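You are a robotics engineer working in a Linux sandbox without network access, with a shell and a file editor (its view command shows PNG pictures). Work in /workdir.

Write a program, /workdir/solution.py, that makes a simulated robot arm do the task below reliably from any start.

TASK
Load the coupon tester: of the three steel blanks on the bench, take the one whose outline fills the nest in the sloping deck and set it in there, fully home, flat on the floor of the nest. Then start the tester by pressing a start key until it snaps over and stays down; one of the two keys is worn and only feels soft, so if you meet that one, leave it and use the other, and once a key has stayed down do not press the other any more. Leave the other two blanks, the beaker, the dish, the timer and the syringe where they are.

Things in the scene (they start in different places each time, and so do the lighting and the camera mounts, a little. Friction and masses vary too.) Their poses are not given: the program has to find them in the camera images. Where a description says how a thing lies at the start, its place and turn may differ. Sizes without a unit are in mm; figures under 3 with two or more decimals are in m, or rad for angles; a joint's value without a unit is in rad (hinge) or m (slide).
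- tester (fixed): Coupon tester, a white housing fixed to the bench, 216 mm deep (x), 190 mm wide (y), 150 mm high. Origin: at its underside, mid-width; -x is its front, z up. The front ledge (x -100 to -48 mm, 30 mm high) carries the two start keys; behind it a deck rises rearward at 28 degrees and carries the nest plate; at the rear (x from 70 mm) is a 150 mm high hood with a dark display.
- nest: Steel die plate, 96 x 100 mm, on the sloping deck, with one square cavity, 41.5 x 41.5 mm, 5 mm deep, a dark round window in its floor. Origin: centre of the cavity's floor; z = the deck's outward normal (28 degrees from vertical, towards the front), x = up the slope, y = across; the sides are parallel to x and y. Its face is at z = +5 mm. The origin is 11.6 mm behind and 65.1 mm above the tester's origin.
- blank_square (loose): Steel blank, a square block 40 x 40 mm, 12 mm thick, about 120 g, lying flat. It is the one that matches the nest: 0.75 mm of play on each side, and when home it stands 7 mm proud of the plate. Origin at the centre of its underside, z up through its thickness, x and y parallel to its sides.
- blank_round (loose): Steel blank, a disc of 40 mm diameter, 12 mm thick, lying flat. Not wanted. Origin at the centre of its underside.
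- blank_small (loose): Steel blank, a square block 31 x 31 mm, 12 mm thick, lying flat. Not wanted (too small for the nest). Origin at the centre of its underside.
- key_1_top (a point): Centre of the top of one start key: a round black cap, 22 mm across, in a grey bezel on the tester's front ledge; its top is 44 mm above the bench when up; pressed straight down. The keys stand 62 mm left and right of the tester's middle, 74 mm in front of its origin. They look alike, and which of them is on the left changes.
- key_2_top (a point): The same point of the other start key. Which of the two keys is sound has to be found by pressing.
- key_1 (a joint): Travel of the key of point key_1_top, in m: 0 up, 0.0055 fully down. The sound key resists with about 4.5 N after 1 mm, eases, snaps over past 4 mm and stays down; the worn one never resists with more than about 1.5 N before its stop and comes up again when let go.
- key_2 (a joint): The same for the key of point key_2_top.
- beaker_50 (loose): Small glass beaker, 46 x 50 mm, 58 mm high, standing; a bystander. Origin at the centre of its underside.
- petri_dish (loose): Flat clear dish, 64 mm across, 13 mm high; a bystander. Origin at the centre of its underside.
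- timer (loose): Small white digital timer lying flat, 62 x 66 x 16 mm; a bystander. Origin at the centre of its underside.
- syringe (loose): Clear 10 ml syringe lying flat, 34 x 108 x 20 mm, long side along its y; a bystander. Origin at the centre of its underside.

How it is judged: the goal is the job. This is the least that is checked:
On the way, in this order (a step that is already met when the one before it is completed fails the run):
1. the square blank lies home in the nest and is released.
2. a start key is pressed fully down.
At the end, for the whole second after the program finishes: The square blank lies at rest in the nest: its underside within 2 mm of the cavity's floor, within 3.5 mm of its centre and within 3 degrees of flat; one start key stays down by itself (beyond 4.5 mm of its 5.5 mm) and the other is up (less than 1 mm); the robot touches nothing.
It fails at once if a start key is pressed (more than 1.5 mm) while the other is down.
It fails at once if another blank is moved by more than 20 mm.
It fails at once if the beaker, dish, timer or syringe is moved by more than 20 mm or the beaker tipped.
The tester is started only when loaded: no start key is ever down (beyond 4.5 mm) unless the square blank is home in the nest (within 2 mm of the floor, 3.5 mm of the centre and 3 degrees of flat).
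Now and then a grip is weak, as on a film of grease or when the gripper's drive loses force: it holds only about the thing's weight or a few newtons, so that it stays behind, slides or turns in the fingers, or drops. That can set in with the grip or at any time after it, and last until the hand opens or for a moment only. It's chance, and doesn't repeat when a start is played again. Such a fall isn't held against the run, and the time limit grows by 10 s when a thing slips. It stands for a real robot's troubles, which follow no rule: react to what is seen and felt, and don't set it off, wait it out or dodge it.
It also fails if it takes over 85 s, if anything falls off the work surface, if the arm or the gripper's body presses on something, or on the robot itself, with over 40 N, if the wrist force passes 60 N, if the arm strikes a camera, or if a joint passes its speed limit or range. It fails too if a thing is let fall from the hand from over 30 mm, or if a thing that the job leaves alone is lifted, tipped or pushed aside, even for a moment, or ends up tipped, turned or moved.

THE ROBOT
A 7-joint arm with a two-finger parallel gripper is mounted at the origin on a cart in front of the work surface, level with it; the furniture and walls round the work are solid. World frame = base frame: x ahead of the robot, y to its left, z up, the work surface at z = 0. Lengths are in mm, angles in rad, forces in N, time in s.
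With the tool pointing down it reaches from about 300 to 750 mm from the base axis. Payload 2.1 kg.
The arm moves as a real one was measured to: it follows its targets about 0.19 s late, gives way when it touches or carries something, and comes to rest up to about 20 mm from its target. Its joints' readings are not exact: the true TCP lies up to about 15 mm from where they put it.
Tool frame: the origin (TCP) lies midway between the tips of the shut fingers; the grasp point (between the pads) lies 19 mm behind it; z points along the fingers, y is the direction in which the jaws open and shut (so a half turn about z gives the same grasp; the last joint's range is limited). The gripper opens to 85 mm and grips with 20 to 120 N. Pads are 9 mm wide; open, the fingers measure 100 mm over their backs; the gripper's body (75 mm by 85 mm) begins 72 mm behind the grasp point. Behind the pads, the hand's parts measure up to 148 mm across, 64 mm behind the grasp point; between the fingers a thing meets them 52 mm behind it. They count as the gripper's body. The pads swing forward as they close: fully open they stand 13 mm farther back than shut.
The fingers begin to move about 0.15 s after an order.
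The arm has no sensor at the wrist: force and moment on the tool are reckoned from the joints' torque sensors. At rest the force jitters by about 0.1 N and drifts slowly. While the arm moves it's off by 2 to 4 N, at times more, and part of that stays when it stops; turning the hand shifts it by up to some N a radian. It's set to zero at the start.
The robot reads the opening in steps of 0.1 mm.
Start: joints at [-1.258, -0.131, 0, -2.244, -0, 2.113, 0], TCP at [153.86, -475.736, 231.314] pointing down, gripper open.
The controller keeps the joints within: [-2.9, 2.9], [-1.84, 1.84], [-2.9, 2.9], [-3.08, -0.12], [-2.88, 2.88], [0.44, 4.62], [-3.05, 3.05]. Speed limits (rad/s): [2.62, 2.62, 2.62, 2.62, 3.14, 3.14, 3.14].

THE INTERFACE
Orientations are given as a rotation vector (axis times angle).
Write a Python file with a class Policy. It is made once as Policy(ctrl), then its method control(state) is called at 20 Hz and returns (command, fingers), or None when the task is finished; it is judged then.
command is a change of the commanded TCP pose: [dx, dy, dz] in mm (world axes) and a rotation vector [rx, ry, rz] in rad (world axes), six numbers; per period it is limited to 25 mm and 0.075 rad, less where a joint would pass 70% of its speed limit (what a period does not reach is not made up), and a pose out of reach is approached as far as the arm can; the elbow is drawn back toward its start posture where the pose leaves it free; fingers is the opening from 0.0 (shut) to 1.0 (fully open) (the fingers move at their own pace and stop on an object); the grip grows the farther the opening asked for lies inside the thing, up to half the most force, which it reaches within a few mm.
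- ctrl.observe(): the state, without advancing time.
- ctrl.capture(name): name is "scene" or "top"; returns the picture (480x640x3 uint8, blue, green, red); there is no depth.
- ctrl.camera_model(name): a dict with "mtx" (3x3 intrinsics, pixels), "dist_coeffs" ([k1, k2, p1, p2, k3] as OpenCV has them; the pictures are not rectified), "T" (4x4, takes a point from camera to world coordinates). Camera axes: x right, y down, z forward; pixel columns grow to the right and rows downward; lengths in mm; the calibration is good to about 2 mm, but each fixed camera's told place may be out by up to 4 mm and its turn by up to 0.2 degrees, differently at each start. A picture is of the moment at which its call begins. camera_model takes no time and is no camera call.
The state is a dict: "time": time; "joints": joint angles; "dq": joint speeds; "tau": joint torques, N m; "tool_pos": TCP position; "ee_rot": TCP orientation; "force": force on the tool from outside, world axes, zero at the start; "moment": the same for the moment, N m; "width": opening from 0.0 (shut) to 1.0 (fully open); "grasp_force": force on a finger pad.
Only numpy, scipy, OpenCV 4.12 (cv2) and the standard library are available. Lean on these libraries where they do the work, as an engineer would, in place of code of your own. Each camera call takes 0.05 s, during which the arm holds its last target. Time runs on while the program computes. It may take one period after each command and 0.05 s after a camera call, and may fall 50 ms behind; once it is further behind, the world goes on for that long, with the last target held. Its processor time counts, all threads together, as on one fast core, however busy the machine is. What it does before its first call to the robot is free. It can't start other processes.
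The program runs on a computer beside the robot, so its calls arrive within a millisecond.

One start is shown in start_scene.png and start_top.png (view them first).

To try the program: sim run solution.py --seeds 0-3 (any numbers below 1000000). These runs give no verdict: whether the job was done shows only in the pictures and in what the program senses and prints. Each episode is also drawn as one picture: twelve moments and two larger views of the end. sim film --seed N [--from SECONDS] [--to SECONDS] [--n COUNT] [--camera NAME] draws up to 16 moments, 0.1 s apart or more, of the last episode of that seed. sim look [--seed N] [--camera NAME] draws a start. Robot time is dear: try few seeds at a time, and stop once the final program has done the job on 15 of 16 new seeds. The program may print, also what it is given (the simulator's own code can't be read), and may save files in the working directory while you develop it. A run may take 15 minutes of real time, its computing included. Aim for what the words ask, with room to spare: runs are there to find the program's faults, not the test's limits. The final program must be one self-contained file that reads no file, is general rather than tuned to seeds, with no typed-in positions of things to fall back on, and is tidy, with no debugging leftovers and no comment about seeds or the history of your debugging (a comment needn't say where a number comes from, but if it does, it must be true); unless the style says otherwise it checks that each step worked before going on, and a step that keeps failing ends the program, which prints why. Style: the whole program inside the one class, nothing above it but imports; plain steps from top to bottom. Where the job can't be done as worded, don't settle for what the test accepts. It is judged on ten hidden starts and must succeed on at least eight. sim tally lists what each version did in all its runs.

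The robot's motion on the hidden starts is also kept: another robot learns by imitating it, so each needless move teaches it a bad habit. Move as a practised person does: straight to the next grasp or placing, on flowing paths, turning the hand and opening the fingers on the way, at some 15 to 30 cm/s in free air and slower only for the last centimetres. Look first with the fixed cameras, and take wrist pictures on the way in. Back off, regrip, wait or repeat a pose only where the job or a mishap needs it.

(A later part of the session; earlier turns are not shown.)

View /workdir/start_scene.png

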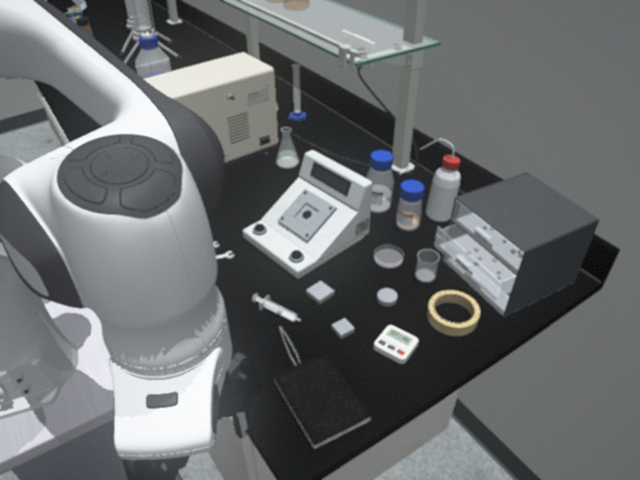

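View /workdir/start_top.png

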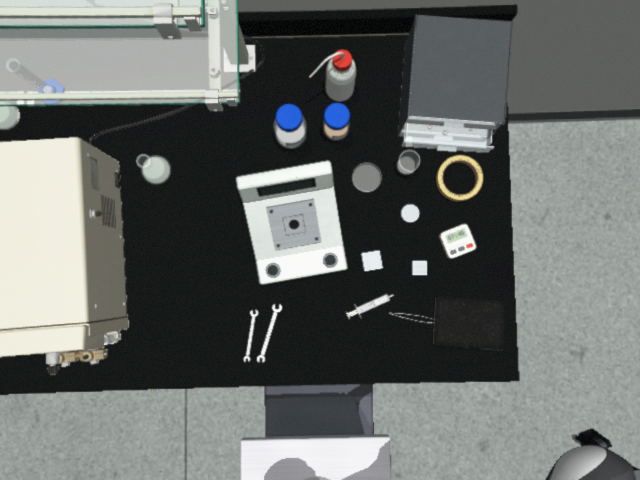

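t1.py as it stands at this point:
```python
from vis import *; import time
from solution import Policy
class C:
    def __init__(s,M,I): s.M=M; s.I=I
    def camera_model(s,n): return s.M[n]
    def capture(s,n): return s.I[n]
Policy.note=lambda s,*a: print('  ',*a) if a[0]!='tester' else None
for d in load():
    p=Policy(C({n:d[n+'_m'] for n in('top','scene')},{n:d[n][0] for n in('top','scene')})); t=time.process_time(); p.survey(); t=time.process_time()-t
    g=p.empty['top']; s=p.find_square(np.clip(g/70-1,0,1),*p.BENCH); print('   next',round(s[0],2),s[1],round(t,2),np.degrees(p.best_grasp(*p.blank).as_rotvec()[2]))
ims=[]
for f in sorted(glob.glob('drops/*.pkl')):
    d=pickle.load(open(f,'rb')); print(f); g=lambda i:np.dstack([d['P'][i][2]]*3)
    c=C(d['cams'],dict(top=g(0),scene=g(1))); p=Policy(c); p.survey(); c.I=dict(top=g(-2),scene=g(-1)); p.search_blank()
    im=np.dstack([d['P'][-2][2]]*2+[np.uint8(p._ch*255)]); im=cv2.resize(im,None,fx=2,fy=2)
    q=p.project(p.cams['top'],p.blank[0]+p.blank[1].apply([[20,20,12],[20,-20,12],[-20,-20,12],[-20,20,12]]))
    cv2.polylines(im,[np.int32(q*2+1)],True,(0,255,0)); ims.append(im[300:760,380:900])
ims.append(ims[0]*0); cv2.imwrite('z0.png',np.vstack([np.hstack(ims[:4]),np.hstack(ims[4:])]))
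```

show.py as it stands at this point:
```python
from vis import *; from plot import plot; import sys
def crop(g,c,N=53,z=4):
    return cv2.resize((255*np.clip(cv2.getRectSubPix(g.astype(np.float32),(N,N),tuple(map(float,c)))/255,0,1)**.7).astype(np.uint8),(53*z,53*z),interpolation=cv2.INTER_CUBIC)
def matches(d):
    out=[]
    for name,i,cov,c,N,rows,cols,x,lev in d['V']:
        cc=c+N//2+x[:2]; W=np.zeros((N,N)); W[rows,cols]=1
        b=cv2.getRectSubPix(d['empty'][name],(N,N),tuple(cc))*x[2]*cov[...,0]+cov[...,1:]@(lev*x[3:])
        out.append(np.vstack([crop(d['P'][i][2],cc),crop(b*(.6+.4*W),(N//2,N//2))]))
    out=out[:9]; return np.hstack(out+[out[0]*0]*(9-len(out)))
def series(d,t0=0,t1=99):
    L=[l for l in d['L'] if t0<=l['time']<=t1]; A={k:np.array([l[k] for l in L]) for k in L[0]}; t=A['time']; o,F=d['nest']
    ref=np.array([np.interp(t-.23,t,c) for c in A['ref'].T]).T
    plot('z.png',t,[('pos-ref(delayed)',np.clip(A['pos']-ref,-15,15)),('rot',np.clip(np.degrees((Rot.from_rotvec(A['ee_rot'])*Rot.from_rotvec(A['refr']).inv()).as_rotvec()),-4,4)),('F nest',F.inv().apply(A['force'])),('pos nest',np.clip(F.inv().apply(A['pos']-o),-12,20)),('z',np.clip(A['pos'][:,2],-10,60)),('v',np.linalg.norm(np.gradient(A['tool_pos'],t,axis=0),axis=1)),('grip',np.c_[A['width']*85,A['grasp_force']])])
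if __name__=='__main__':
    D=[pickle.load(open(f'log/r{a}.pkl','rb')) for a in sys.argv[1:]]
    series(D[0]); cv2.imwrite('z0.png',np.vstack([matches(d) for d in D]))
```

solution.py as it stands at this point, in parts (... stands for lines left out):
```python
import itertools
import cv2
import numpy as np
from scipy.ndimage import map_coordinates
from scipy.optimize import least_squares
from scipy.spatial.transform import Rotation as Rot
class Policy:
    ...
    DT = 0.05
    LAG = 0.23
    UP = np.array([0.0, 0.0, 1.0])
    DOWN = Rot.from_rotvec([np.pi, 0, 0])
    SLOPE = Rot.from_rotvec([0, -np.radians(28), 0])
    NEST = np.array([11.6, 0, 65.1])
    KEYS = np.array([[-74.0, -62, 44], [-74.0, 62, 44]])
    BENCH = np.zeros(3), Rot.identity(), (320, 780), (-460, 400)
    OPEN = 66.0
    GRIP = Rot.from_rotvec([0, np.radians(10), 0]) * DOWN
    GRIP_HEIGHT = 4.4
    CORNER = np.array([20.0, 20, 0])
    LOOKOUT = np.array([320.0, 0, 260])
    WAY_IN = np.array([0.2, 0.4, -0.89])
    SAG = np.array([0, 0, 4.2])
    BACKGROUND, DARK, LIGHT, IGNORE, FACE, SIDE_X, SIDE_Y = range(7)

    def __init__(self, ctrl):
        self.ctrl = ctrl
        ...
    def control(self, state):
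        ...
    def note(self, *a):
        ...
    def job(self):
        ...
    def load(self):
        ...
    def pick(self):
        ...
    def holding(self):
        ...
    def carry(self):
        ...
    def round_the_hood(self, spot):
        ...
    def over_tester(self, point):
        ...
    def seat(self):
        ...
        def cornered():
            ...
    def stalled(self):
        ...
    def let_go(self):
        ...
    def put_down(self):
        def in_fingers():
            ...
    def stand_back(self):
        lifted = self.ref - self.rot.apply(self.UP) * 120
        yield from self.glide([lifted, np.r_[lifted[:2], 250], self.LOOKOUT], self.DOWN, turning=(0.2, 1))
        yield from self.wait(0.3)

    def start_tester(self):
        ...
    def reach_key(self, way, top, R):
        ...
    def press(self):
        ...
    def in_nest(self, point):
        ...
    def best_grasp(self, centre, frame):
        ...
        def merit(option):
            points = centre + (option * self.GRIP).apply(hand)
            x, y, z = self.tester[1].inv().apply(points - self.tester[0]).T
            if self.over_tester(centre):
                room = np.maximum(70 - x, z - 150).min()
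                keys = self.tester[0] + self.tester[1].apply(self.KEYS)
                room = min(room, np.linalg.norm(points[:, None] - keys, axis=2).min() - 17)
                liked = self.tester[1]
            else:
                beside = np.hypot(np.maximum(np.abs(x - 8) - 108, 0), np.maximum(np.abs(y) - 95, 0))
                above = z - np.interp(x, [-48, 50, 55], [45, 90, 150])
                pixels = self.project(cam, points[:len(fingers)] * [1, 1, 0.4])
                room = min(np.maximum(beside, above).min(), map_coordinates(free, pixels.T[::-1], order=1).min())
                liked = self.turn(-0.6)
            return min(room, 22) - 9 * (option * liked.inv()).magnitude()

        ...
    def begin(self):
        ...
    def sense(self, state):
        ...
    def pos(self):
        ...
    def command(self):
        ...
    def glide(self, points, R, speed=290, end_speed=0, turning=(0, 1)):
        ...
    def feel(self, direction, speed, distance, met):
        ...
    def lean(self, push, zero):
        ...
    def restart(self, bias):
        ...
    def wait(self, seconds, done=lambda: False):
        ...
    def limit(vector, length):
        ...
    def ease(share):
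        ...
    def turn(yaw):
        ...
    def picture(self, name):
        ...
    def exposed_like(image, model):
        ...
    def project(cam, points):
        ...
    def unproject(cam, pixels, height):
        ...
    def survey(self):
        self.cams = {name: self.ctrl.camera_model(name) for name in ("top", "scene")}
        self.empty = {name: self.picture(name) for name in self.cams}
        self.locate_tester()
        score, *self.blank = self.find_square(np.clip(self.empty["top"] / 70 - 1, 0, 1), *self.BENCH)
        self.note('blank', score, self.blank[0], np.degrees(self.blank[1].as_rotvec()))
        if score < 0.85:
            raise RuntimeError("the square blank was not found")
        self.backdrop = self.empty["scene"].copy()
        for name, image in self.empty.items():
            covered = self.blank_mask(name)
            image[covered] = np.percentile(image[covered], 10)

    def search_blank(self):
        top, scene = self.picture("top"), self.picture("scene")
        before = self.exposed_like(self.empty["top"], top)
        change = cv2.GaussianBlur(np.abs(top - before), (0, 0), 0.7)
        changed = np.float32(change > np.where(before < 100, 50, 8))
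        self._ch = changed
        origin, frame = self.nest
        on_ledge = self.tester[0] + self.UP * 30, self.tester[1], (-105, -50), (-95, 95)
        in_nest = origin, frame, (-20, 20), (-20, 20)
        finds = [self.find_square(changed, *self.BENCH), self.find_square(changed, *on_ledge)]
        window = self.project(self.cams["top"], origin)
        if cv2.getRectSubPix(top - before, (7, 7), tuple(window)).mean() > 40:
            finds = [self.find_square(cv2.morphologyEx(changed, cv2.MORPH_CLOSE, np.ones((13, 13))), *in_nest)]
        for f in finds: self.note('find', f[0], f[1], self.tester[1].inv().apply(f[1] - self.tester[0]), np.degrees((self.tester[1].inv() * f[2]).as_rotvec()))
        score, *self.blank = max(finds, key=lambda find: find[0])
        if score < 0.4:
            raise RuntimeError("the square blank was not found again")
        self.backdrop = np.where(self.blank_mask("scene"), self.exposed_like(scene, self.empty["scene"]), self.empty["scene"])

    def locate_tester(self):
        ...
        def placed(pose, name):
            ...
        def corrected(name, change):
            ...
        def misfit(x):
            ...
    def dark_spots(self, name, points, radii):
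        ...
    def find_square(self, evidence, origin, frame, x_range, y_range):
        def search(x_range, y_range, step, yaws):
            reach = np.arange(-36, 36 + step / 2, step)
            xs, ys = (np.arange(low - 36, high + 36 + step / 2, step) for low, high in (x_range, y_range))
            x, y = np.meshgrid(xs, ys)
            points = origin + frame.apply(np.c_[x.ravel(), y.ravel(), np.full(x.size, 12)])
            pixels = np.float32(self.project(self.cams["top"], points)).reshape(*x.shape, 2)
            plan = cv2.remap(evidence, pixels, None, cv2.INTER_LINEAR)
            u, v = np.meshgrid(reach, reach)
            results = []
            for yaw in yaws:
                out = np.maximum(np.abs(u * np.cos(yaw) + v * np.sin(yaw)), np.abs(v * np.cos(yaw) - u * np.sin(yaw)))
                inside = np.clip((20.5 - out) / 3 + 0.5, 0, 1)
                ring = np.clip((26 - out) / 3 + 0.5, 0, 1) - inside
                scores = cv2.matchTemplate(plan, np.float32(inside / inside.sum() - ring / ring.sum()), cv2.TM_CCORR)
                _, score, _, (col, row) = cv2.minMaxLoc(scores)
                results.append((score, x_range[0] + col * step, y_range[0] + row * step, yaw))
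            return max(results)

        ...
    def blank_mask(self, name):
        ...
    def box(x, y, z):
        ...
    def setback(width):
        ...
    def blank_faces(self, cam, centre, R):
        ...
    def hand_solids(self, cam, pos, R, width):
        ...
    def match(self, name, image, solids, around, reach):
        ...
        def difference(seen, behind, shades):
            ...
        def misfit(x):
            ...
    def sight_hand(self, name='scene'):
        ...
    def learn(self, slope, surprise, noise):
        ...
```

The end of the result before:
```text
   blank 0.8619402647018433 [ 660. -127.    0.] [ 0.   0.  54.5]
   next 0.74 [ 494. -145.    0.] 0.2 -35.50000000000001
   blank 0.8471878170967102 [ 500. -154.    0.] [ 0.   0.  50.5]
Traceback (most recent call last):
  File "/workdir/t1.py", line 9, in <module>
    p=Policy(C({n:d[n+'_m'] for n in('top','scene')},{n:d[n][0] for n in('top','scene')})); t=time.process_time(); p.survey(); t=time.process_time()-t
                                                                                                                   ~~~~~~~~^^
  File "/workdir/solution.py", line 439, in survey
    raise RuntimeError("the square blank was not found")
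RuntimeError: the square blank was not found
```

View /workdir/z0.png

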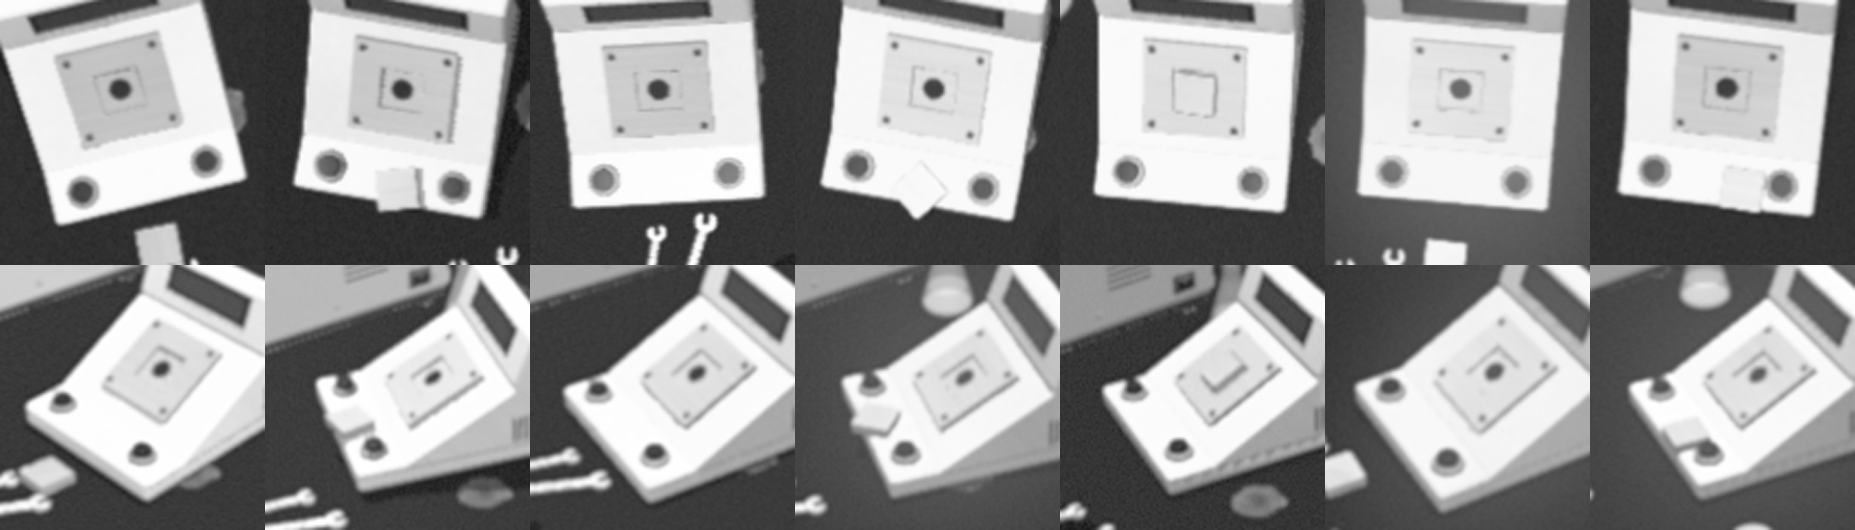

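```bash
cd /workdir; python3 - <<'E'
s=open('solution.py').read()
def rep(a,b):
    global s
    assert a in s,a
    s=s.replace(a,b)
rep("""                inside = np.clip((20.5 - out) / 3 + 0.5, 0, 1)
                ring = np.clip((26 - out) / 3 + 0.5, 0, 1) - inside
""","""                inside = np.clip((21 - out) / 3, 0, 1) * (u * u + v * v + 50)
                ring = np.clip(np.minimum(out - 20.5, 28 - out) / 3, 0, 1)
""")
rep('np.clip(self.empty["top"] / 70 - 1, 0, 1)','np.clip(self.empty["top"] / 60 - 1.3, 0, 1)')
rep("score < 0.85","score < 0.78")
open('solution.py','w').write(s)
E
sed -i 's|g/70-1|g/60-1.3|' t1.py; OMP_NUM_THREADS=1 python3 t1.py
```

View /workdir/z0.png

```text
   blank 0.9451016783714294 [ 660. -127.    0.] [ 0.   0.  54.5]
   next 0.66 [ 494. -145.    0.] 0.21 -35.50000000000001
   blank 0.9456799626350403 [ 500. -154.    0.] [ 0.   0.  50.5]
   next 0.68 [ 522. -248.    0.] 0.17 -39.500000000000014
   blank 0.9477035999298096 [ 598. -224.    0.] [ 0.  0. 60.]
   next 0.7 [ 646. -165.    0.] 0.15 -120.00000000000001
   blank 0.9425152540206909 [ 595. -214.    0.] [ 0.  0. 61.]
   next 0.66 [508. -86.   0.] 0.2 -119.00000000000003
   blank 0.9446314573287964 [ 666. -198.    0.] [ 0.  0. 12.]
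   next 0.7 [ 489. -240.    0.] 0.15 -78.00000000000001
   blank 0.9481847882270813 [554. -39.   0.] [ 0.  0. 13.]
   next 0.69 [ 479. -232.    0.] 0.13 -77.00000000000001
   blank 0.9459212422370911 [ 575. -186.    0.] [ 0.   0.  36.5]
   next 0.72 [ 657. -140.    0.] 0.17 -53.50000000000002
   blank 0.9420520663261414 [ 489. -167.    0.] [ 0.  0. -3.]
   next 0.68 [526. -84.   0.] 0.16 -93.00000000000001
   blank 0.9438459873199463 [541.   6.   0.] [ 0.  0. 42.]
   next 0.71 [ 595. -207.    0.] 0.13 42.0
   blank 0.9502084255218506 [ 582. -204.    0.] [ 0.  0. 46.]
   next 0.68 [ 530. -276.    0.] 0.17 -44.00000000000001
   blank 0.9504392147064209 [ 562. -344.    0.] [ 0.  0. 48.]
   next 0.68 [ 617. -162.    0.] 0.15 -42.00000000000001
   blank 0.9515383839607239 [ 504. -251.    0.] [ 0.   0.  34.5]
   next 0.67 [ 452. -100.    0.] 0.14 -55.50000000000001
   blank 0.9472408890724182 [590. -70.   0.] [ 0.  0. 42.]
   next 0.71 [ 633. -185.    0.] 0.16 -48.00000000000001
   blank 0.9490108489990234 [ 536. -120.    0.] [ 0.   0.  84.5]
   next 0.7 [ 639. -147.    0.] 0.17 -5.500000000000017
   blank 0.9482176899909973 [ 570. -324.    0.] [ 0.  0. 48.]
   next 0.68 [ 607. -159.    0.] 0.15 -42.00000000000001
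   blank 0.9520689249038696 [ 510. -157.    0.] [ 0.  0. 45.]
   next 0.69 [ 505. -240.    0.] 0.15 -45.000000000000014
drops/r548_115.pkl
   blank 0.9440778493881226 [ 599. -223.    0.] [ 0.  0. 60.]
   find 0.9045273065567017 [ 587. -233.    0.] [  23.26 -350.7     0.  ] [ 0.   0.  39.1]
   find 0.0 [444.31  12.94  30.  ] [-109.  -99.   30.] [ 0.   0.  89.5]
drops/r584_174.pkl
   blank 0.9439511895179749 [ 595. -215.    0.] [ 0.  0. 61.]
   find 0.7052716612815857 [500. 188.   0.] [-85.38  -2.47   0.  ] [ 0.    0.   16.46]
   find 0.7233005166053772 [499.47 183.49  30.  ] [-85.  -7.  30.] [ 0.  0. 17.]
drops/r585_12.pkl
   blank 0.9469155073165894 [ 575. -186.    0.] [ 0.   0.  36.5]
   find 0.9188271760940552 [427.  25.   0.] [-159.15    3.32    0.  ] [ 0.    0.   88.01]
   find 0.0 [509.42  10.61  30.  ] [-76.  -6.  30.] [ 0.   0.  14.5]
drops/r591_134.pkl
   blank 0.945421040058136 [ 660. -127.    0.] [ 0.   0.  54.5]
   find 0.9319571256637573 [449. 107.   0.] [-144.61    4.77    0.  ] [ 0.    0.   -3.27]
   find 0.0 [529.99 114.32  30.  ] [-64.  -6.  30.] [0. 0. 7.]
drops/r608_114.pkl
   blank 0.9460417628288269 [555. -39.   0.] [ 0.  0. 13.]
   find 0.4274749159812927 [334. -56.   0.] [-233.54 -223.9     0.  ] [ 0.    0.   63.55]
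   find 0.3558826446533203 [523.23 128.46  30.  ] [-87.  -4.  30.] [ 0.  0. 48.]
drops/r615_172.pkl
   blank 0.9417243599891663 [ 667. -200.    0.] [ 0.  0. 12.]
   find 0.6916378140449524 [629.83 166.18  66.98] [15.13 -4.   66.98] [  0.24 -28.    -0.98]
drops/r627_75.pkl
   blank 0.9455781579017639 [ 489. -168.    0.] [ 0.  0. -3.]
   find 0.8444894552230835 [545.  62.   0.] [-80.09 -24.55   0.  ] [ 0.    0.   84.76]
   find 0.8913430571556091 [543.9   60.69  30.  ] [-81. -26.  30.] [ 0.  0. -5.]
```

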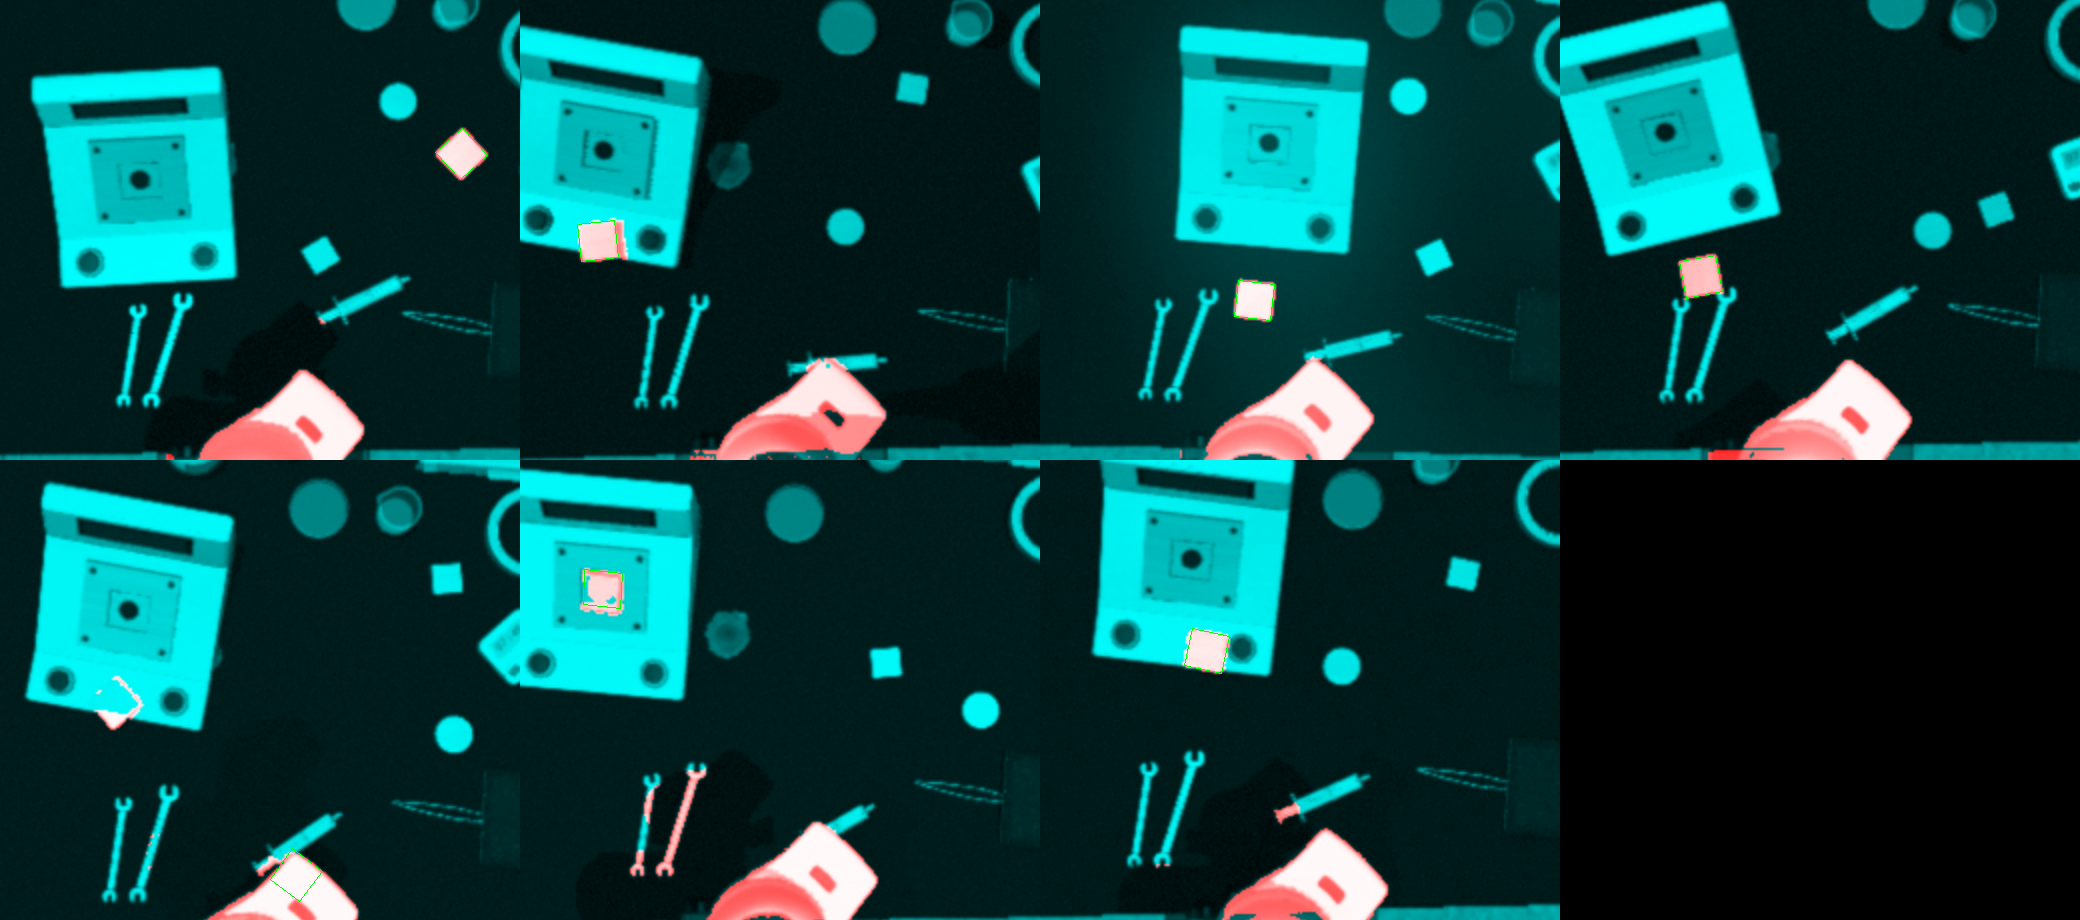

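```bash
cd /workdir; python3 - <<'E'
s=open('solution.py').read()
def rep(a,b):
    global s
    assert a in s,a
    s=s.replace(a,b)
def sub(a,b,new):
    global s
    i=s.index(a); j=s.index(b,i); s=s[:i]+new+s[j:]
sub("        changed = np.float32(change >","        for f in finds: self.note",'''        _, labels, stats, _ = cv2.connectedComponentsWithStats(np.uint8(change > np.where(before < 100, 50, 5)))
        changed = np.float32(stats[labels, cv2.CC_STAT_AREA] < 1500)
        filled = cv2.morphologyEx(changed, cv2.MORPH_CLOSE, cv2.getStructuringElement(cv2.MORPH_ELLIPSE, (19, 19)))
        self._ch = changed
        window = self.project(self.cams["top"], self.nest[0])
        if cv2.getRectSubPix(top - before, (7, 7), tuple(window)).mean() > 30:
            finds = [self.find_square(filled, *self.nest, (-20, 20), (-20, 20))]
        else:
            finds = [self.find_square(filled, self.tester[0] + self.UP * 30, self.tester[1], (-98, -50), (-92, 92))]
            on_bench = self.find_square(changed, *self.BENCH)
            if not self.over_tester(on_bench[1]):
                finds.append(on_bench)
''')
rep("min(room, 22)","min(room, 18)")
rep("LOOKOUT = np.array([320.0, 0, 260])","LOOKOUT = np.array([310.0, -30, 240])")
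rep("self.LOOKOUT], self.DOWN,","self.LOOKOUT], self.turn(-0.8) * self.DOWN,")
open('solution.py','w').write(s)
E
OMP_NUM_THREADS=1 python3 t1.py | sed -n '/drops/,$p'; cat solution.py wrap.txt drop.txt > dev.py; sim run dev.py --seeds 1,2,4,5 | grep -v sight
```

```text
drops/r548_115.pkl
   blank 0.9440778493881226 [ 599. -223.    0.] [ 0.  0. 60.]
   find 0.0 [451.18  16.23  30.  ] [-102.  -96.   30.] [ 0.   0.  89.5]
   find 0.9045273065567017 [ 587. -233.    0.] [  23.26 -350.7     0.  ] [ 0.   0.  39.1]
drops/r584_174.pkl
   blank 0.9439511895179749 [ 595. -215.    0.] [ 0.  0. 61.]
   find 0.7112113833427429 [500.43 173.09  30.  ] [-82. -17.  30.] [ 0.  0. 15.]
drops/r585_12.pkl
   blank 0.9469155073165894 [ 575. -186.    0.] [ 0.   0.  36.5]
   find 0.0 [513.78  16.35  30.  ] [-72.  -0.  30.] [ 0.   0.  74.5]
   find 0.9188271760940552 [427.  25.   0.] [-159.15    3.32    0.  ] [ 0.    0.   88.01]
drops/r591_134.pkl
   blank 0.945421040058136 [ 660. -127.    0.] [ 0.   0.  54.5]
   find 0.0 [520.86 118.4   30.  ] [-72.  -0.  30.] [ 0.   0.  14.5]
   find 0.9319571256637573 [449. 107.   0.] [-144.61    4.77    0.  ] [ 0.    0.   -3.27]
drops/r608_114.pkl
   blank 0.9460417628288269 [555. -39.   0.] [ 0.  0. 13.]
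   find 0.8516902923583984 [524.41 129.23  30.  ] [-86.  -3.  30.] [ 0.   0.  51.5]
drops/r615_172.pkl
   blank 0.9417243599891663 [ 667. -200.    0.] [ 0.  0. 12.]
   find 0.6058574318885803 [622.91 167.93  63.22] [ 8.07 -3.   63.22] [  0.73 -27.99  -2.94]
drops/r627_75.pkl
   blank 0.9455781579017639 [ 489. -168.    0.] [ 0.  0. -3.]
   find 0.8510714173316956 [543.9   60.69  30.  ] [-81. -26.  30.] [ 0.  0. -3.]
seed 1: ran (44.16 s, 0.21 s of it while the program computed)
  peaks (forces smoothed over 0.04 s; joint_speed as a share of its limit): {'wrist_N': 16.22, 'joint_speed': 0.46}
  printed:
    0.00 tester [591.2  134.29   0.22   0.94  -0.62   0.55  -0.81  -1.11  -0.08  -0.94   0.62   0.1    0.75   0.78   1.03]
    0.00 blank 0.95 [ 660. -127.    0.] [ 0.   0.  54.5]
    4.27 touch True 1.27 [-0.56 12.   -4.24]
    5.57 grip [ 1.28 -0.38  4.  ] 36.04 62.31
    drop -7 -8 8 0.1
    12.67 find 0.86 [501.87  98.66  30.  ] [-95. -15.  30.] [ 0.  0. -4.]
    17.07 touch True 0.03 [-3.95  9.35 -4.6 ]
    18.32 grip [1.81 1.41 4.12] 35.89 61.99
    26.37 find 0.0 [512.95  18.11  30.  ] [-102.  -96.   30.] [ 0.   0.  89.5]
    26.37 find 0.93 [ 665. -127.    0.] [  14.21 -271.14    0.  ] [ 0.    0.   40.73]
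    29.77 touch True 0.68 [-0.   12.3  -5.04]
    31.57 grip [3.66 0.22 3.94] 35.89 61.7
    35.01 contact [15.92 15.62 -0.24]
    36.36 corner True [20.03 22.49 -1.76] 0.3 35.89
    38.06 flat [ 0.21  4.42 -0.94] 0.81 0.92 35.89
    42.06 pressed -1.55 5.97 2.3 [0. 0. 0. 0.] [ 0.22 14.04 -5.09]
    /workdir/log/r591_134.pkl
seed 2: ran (45.69 s, 0.24 s of it while the program computed)
  peaks (forces smoothed over 0.04 s; joint_speed as a share of its limit): {'wrist_N': 8.2, 'joint_speed': 0.38}
  printed:
    0.00 tester [584.41 174.28  -0.2   -0.77   0.01  -0.17   0.14   1.44   0.84   0.77  -0.01   0.09  -0.78  -0.32  -1.65]
    0.00 blank 0.94 [ 595. -214.    0.] [ 0.  0. 61.]
    3.94 touch True 1.48 [ 1.29 12.38 -4.41]
    5.54 grip [-0.08 -2.33  4.01] 36.04 62.17
    drop 10 -28 15 0.4
    13.74 find 0.73 [504.19 171.2   30.  ] [-78. -19.  30.] [0. 0. 5.]
    16.79 touch True 3.44 [ 0.79 18.91 -7.65]
    18.29 grip [-1.07 -2.94  2.67] 24.99 0.0
    20.94 find 0.71 [505.6  183.16  30.  ] [-79.  -7.  30.] [0.  0.  6.5]
    24.26 touch True -0.32 [ 0.42 18.31 -7.41]
    25.71 grip [-0.56 -1.84  4.72] 35.02 59.84
    33.36 find 0.0 [465.33 100.52  30.  ] [-102.  -96.   30.] [ 0.   0.  89.5]
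    33.36 find 0.92 [ 604. -208.    0.] [  95.35 -370.71    0.  ] [ 0.    0.   72.49]
    37.06 touch True -2.66 [ 1.47 12.55 -4.91]
    39.01 grip [ 0.43 -2.46  4.67] 35.89 61.51
    The blank slipped on the way.
    44.21 find 0.0 [465.33 100.52  30.  ] [-102.  -96.   30.] [ 0.   0.  89.5]
    44.21 find 0.93 [ 594. -213.    0.] [  86.55 -377.61    0.  ] [ 0.    0.   73.49]
    Stopped: the blank could not be set into the nest
    /workdir/log/r584_174.pkl
seed 4: ran (44.07 s, 0.52 s of it while the program computed)
  peaks (forces smoothed over 0.04 s; joint_speed as a share of its limit): {'wrist_N': 9.39, 'joint_speed': 0.44}
  printed:
    0.00 tester [608.72 114.09  -0.21   0.16   0.01   1.53   0.18  -0.18   0.59  -0.16  -0.01  -0.16   0.04  -0.13  -0.47]
    0.00 blank 0.95 [554. -39.   0.] [ 0.  0. 13.]
    4.30 touch True 0.78 [-2.73 12.15 -3.35]
    5.65 grip [ 1.41 -2.86  3.69] 36.04 62.45
    The blank slipped on the way.
    11.75 find 0.0 [488.89  41.57  30.  ] [-102.  -96.   30.] [ 0.   0.  89.5]
    11.75 find 0.89 [549. -40.   0.] [ -26.14 -163.18    0.  ] [ 0.    0.   24.08]
    14.95 touch True 0.41 [-3.29 11.36 -3.77]
    16.65 grip [ 3.09 -1.44  4.66] 35.75 61.52
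    The blank slipped on the way.
    21.60 find 0.0 [488.89  41.57  30.  ] [-102.  -96.   30.] [ 0.   0.  89.5]
    21.60 find 0.89 [550. -44.   0.] [ -24.33 -166.88    0.  ] [ 0.    0.   25.08]
    24.77 touch True -0.05 [-3.39 11.34 -3.72]
    26.42 grip [ 3.11 -1.62  4.49] 35.89 61.61
    The blank slipped on the way.
    30.92 find 0.0 [488.89  41.57  30.  ] [-102.  -96.   30.] [ 0.   0.  89.5]
    30.92 find 0.89 [548. -42.   0.] [ -26.7  -165.34    0.  ] [ 0.    0.   25.08]
    33.97 touch True -0.01 [-3.32 11.4  -3.71]
    35.62 grip [ 3.08 -1.59  4.52] 35.89 61.6
    drop -45 -15 20 -0.3
    42.62 find 0.44 [536.86 108.    30.  ] [-69. -21.  30.] [0. 0. 5.]
    Stopped: the blank could not be set into the nest
    /workdir/log/r608_114.pkl
seed 5: ran (36.11 s, 0.31 s of it while the program computed)
  peaks (forces smoothed over 0.04 s; joint_speed as a share of its limit): {'wrist_N': 14.33, 'joint_speed': 0.35}
  printed:
    0.00 tester [615.36 172.77  -0.11   0.02  -0.71   2.4   -0.77   0.08   0.72  -0.02   0.71   0.18  -0.29   0.2   -0.43]
    0.00 blank 0.94 [ 666. -198.    0.] [ 0.  0. 12.]
    4.05 touch True 1.53 [ 2.65 11.61 -4.15]
    5.35 grip [ 1.34 -0.41  3.97] 36.04 62.26
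    drop 5 4 8 0
    13.05 find 0.64 [622.95 167.93  63.22] [ 8.07 -4.   63.22] [  0.24 -28.    -0.98]
    16.25 touch True 4.79 [ 2.03 11.9  -7.86]
    18.40 grip [0.52 4.26 8.38] 25.29 10.24
    21.20 find 0.53 [622.73 165.94  63.22] [ 8.07 -6.   63.22] [  1.47 -27.97  -5.88]
    24.10 touch True 7.46 [ 0.1  12.15 -8.08]
    25.00 grip [ 0.84  0.13 10.06] 25.14 6.92
    27.80 find 0.54 [622.19 160.97  63.22] [  8.07 -11.    63.22] [  0.24 -28.    -0.98]
    30.65 touch True 7.36 [ 0.72 13.28 -7.98]
    31.75 grip [0.1  1.4  9.99] 25.14 10.02
    34.55 find 0.54 [621.44 154.01  63.22] [  8.07 -18.    63.22] [ -0.24 -28.     0.98]
    Stopped: the blank could not be set into the nest
    /workdir/log/r615_172.pkl
seed 1 drawn, picture: /workdir/pics/film_38_1.png
seed 2 drawn, picture: /workdir/pics/film_38_2.png
seed 4 drawn, picture: /workdir/pics/film_38_4.png
seed 5 drawn, picture: /workdir/pics/film_38_5.png
4 run
```

```bash
cd /workdir; python3 - <<'E'
from show import *
for a,k in [('608_114',0),('608_114',1),('584_174',3)]:
    d=pickle.load(open(f'log/r{a}.pkl','rb')); print(a); o,R=d['tester']
    t0=[t for t,n in d['N'] if n[0]=='grip'][k]
    for l in [l for l in d['L'] if t0-.1<l['time']<t0+1.9][::2]:
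        print(round(l['time'],2),R.inv().apply(l['pos']-o),R.inv().apply(l['ref']-o),l['force'],round(l['grasp_force'],2),round(l['width']*85,2))
d=pickle.load(open(f'log/r591_134.pkl','rb')); series(d,2.5,9)
E
```

View /workdir/z.png

```text
608_114
5.6 [ -24.55 -161.42    2.64] [ -21.58 -160.9     2.82] [-1.48  0.86 18.55] 27.6 38.07
5.7 [ -24.29 -161.88    4.11] [ -21.58 -160.9     4.2 ] [ 2.73  1.82 -1.19] 62.45 36.04
5.8 [ -24.87 -162.12    3.77] [ -21.58 -160.9     9.63] [ 1.68  2.17 -1.66] 62.45 36.04
5.9 [ -25.14 -161.97    3.64] [ -21.59 -160.88   21.59] [ 1.62  1.99 -1.22] 62.45 36.04
6.0 [ -24.51 -161.69    4.66] [ -21.64 -160.67   39.57] [ 1.42  1.84 -2.78] 62.46 36.04
6.1 [ -22.99 -161.72    9.64] [ -21.86 -159.71   62.37] [ 1.92  0.8  -4.17] 62.47 36.04
6.2 [ -20.65 -161.33   21.64] [ -22.3  -157.79   80.01] [ 2.72  0.88 -3.45] 62.47 36.04
6.3 [ -17.6  -159.37   41.02] [ -22.96 -154.69   94.34] [ 0.14 -1.07 -1.37] 62.48 36.04
6.4 [ -15.04 -157.06   63.42] [ -23.92 -149.81  106.71] [ 2.26 -0.7  -1.9 ] 18.72 38.51
6.5 [ -12.9  -153.22   84.37] [ -23.76 -150.54  106.62] [ 2.37 -1.36  0.47] 18.8 38.51
6.6 [ -11.94 -147.63  100.53] [ -22.92 -154.43  102.38] [3.62 0.15 0.71] 18.8 38.51
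6.7 [ -13.18 -143.3   108.27] [ -22.23 -157.6    90.86] [ 4.55 -0.6  -1.59] 18.8 38.51
6.8 [ -16.19 -144.39  107.17] [ -21.88 -159.23   78.45] [ 4.23  1.46 -0.06] 18.8 38.51
6.9 [ -21.29 -151.23  100.28] [ -21.7  -160.03   68.39] [4.24 0.55 0.79] 18.8 38.51
7.0 [ -25.4  -158.3    89.97] [ -21.58 -160.59   57.36] [2.02 0.12 1.2 ] 18.79 38.51
7.1 [ -27.64 -162.5    77.88] [ -21.51 -160.93   46.39] [2.23 0.8  0.39] 18.79 38.51
7.2 [ -29.28 -164.12   65.11] [ -21.48 -161.07   38.25] [ 3.2  -0.01 -0.86] 18.79 38.51
7.3 [ -30.17 -165.12   52.67] [ -21.47 -161.13   32.23] [ 3.72  0.81 -0.06] 18.79 38.51
7.4 [ -30.61 -165.51   42.05] [ -21.46 -161.15   27.77] [ 1.31  1.34 -1.42] 18.79 38.51
7.5 [ -30.73 -165.16   34.22] [ -21.46 -161.16   25.  ] [ 0.26  0.99 -1.88] 18.79 38.51
608_114
16.55 [ -29.37 -161.92    3.72] [ -26.25 -162.93    2.82] [ 1.01  0.94 -0.48] 0.19 45.19
16.65 [ -28.39 -161.78    5.13] [ -26.25 -162.93    2.82] [ 1.43  1.28 -1.77] 61.52 35.75
16.75 [ -28.24 -161.77    5.27] [ -26.25 -162.93    5.9 ] [ 1.1   1.28 -1.6 ] 61.52 35.75
16.85 [ -28.53 -161.93    5.  ] [ -26.26 -162.92   14.84] [ 1.09  0.8  -1.76] 61.36 35.75
16.95 [ -28.55 -162.01    5.16] [ -26.26 -162.9    21.59] [ 0.16  0.23 -1.79] 34.42 37.35
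17.05 [ -27.47 -161.75    7.  ] [ -24.13 -162.12   23.11] [ 0.06  1.8  -2.48] 34.42 37.35
17.15 [ -25.08 -161.37   11.32] [ -21.52 -161.18   24.96] [-0.23  0.69 -1.59] 34.42 37.35
17.25 [ -22.67 -161.14   16.72] [ -21.46 -161.16   24.  ] [ 1.81 -0.22 -2.92] 34.42 37.35
17.35 [ -20.25 -160.92   22.02] [ -21.46 -161.16   22.  ] [ 1.72  2.49 -1.52] 33.99 37.49
17.45 [ -18.96 -160.86   24.87] [ -21.46 -161.16   20.  ] [ 3.1   1.8  -1.21] 33.95 37.49
17.55 [ -18.99 -160.92   25.02] [ -21.46 -161.16   18.  ] [ 3.08  2.   -1.64] 33.94 37.49
17.65 [ -19.1  -161.     24.93] [ -21.46 -161.16   16.  ] [ 3.42  2.27 -1.36] 33.94 37.49
17.75 [ -19.75 -161.08   24.28] [ -21.46 -161.16   14.  ] [ 3.75  1.91 -1.43] 33.94 37.49
17.85 [ -21.33 -161.15   22.22] [ -21.46 -161.16   12.  ] [2.4  2.12 0.25] 33.94 37.49
17.95 [ -23.32 -161.19   18.89] [ -21.46 -161.16   10.  ] [ 2.55  1.96 -0.14] 33.95 37.49
18.05 [ -25.53 -161.22   15.01] [ -21.46 -161.16    8.  ] [ 1.34 -0.63  0.8 ] 33.95 37.49
18.15 [ -27.24 -161.27   11.51] [ -21.46 -161.16    6.  ] [ 3.19  0.25 -0.03] 33.94 37.49
18.25 [ -27.24 -161.54    8.79] [ -21.46 -161.16    4.  ] [ 2.63 -0.43 -0.43] 33.94 37.49
18.35 [ -26.27 -161.91    6.65] [ -21.46 -161.16    2.  ] [ 4.12 -1.12 -1.  ] 33.94 37.49
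18.45 [ -24.96 -162.29    4.78] [ -21.46 -161.16    0.  ] [ 2.3   0.37 -0.16] 33.94 37.49
584_174
38.96 [  92.06 -370.23    3.63] [  95.43 -370.45    2.82] [-3.27  0.3  12.13] 25.42 37.93
39.06 [  93.05 -370.4     4.8 ] [  95.42 -370.45    4.2 ] [-0.62 -0.21 -1.43] 61.51 35.89
39.16 [  92.81 -370.27    4.36] [  95.29 -370.45    9.62] [-1.05 -0.17 -0.8 ] 61.18 35.89
39.26 [  92.87 -370.27    4.47] [  94.31 -370.37   21.54] [-1.14 -0.23 -1.64] 61.11 35.89
39.36 [  93.46 -370.35    5.26] [  93.08 -370.22   29.69] [-1.05 -1.72 -1.96] 44.58 36.76
39.46 [  95.01 -370.34    8.94] [  91.44 -372.72   29.56] [-0.4  -2.32 -5.33] 44.54 36.76
39.56 [  96.79 -370.26   16.51] [  88.84 -376.68   28.31] [-0.9  -2.26 -3.97] 44.06 36.76
39.66 [  97.97 -370.41   23.95] [  87.74 -378.36   25.48] [-0.67 -2.49 -2.17] 44.01 36.76
39.76 [  98.55 -372.05   28.05] [  87.73 -378.39   24.  ] [-1.45 -1.42 -2.22] 44.0 36.76
39.86 [  97.27 -374.78   27.81] [  87.73 -378.39   22.  ] [-1.11  1.03 -3.6 ] 44.0 36.76
39.96 [  93.27 -377.15   25.04] [  87.73 -378.39   20.  ] [-1.44 -1.62 -0.66] 44.0 36.76
40.06 [  88.68 -378.54   21.78] [  87.73 -378.39   18.  ] [-1.11 -2.18 -2.56] 44.0 36.76
40.16 [  85.54 -378.7    19.49] [  87.73 -378.39   16.  ] [ 0.54 -4.26 -1.52] 44.0 36.76
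40.26 [  84.19 -378.41   18.46] [  87.73 -378.39   14.  ] [ 0.64 -3.97 -0.56] 44.0 36.76
40.36 [  83.81 -378.38   18.18] [  87.73 -378.39   12.  ] [ 0.81 -3.25 -1.2 ] 44.0 36.76
40.46 [  83.87 -378.62   17.94] [  87.73 -378.39   10.  ] [ 0.76 -2.74 -1.33] 44.01 36.76
40.56 [  84.2  -379.12   17.08] [  87.73 -378.39    8.  ] [-0.84 -1.95 -1.17] 44.01 36.76
40.66 [  84.62 -379.58   14.88] [  87.73 -378.39    6.  ] [-1.28 -0.9  -1.37] 44.01 36.76
40.76 [  85.11 -379.57   11.41] [  87.73 -378.39    4.  ] [-1.41 -0.84 -1.27] 44.01 36.76
40.86 [  85.57 -379.12    7.37] [  87.73 -378.39    2.  ] [-1.99 -0.66 -1.36] 44.01 36.76
```

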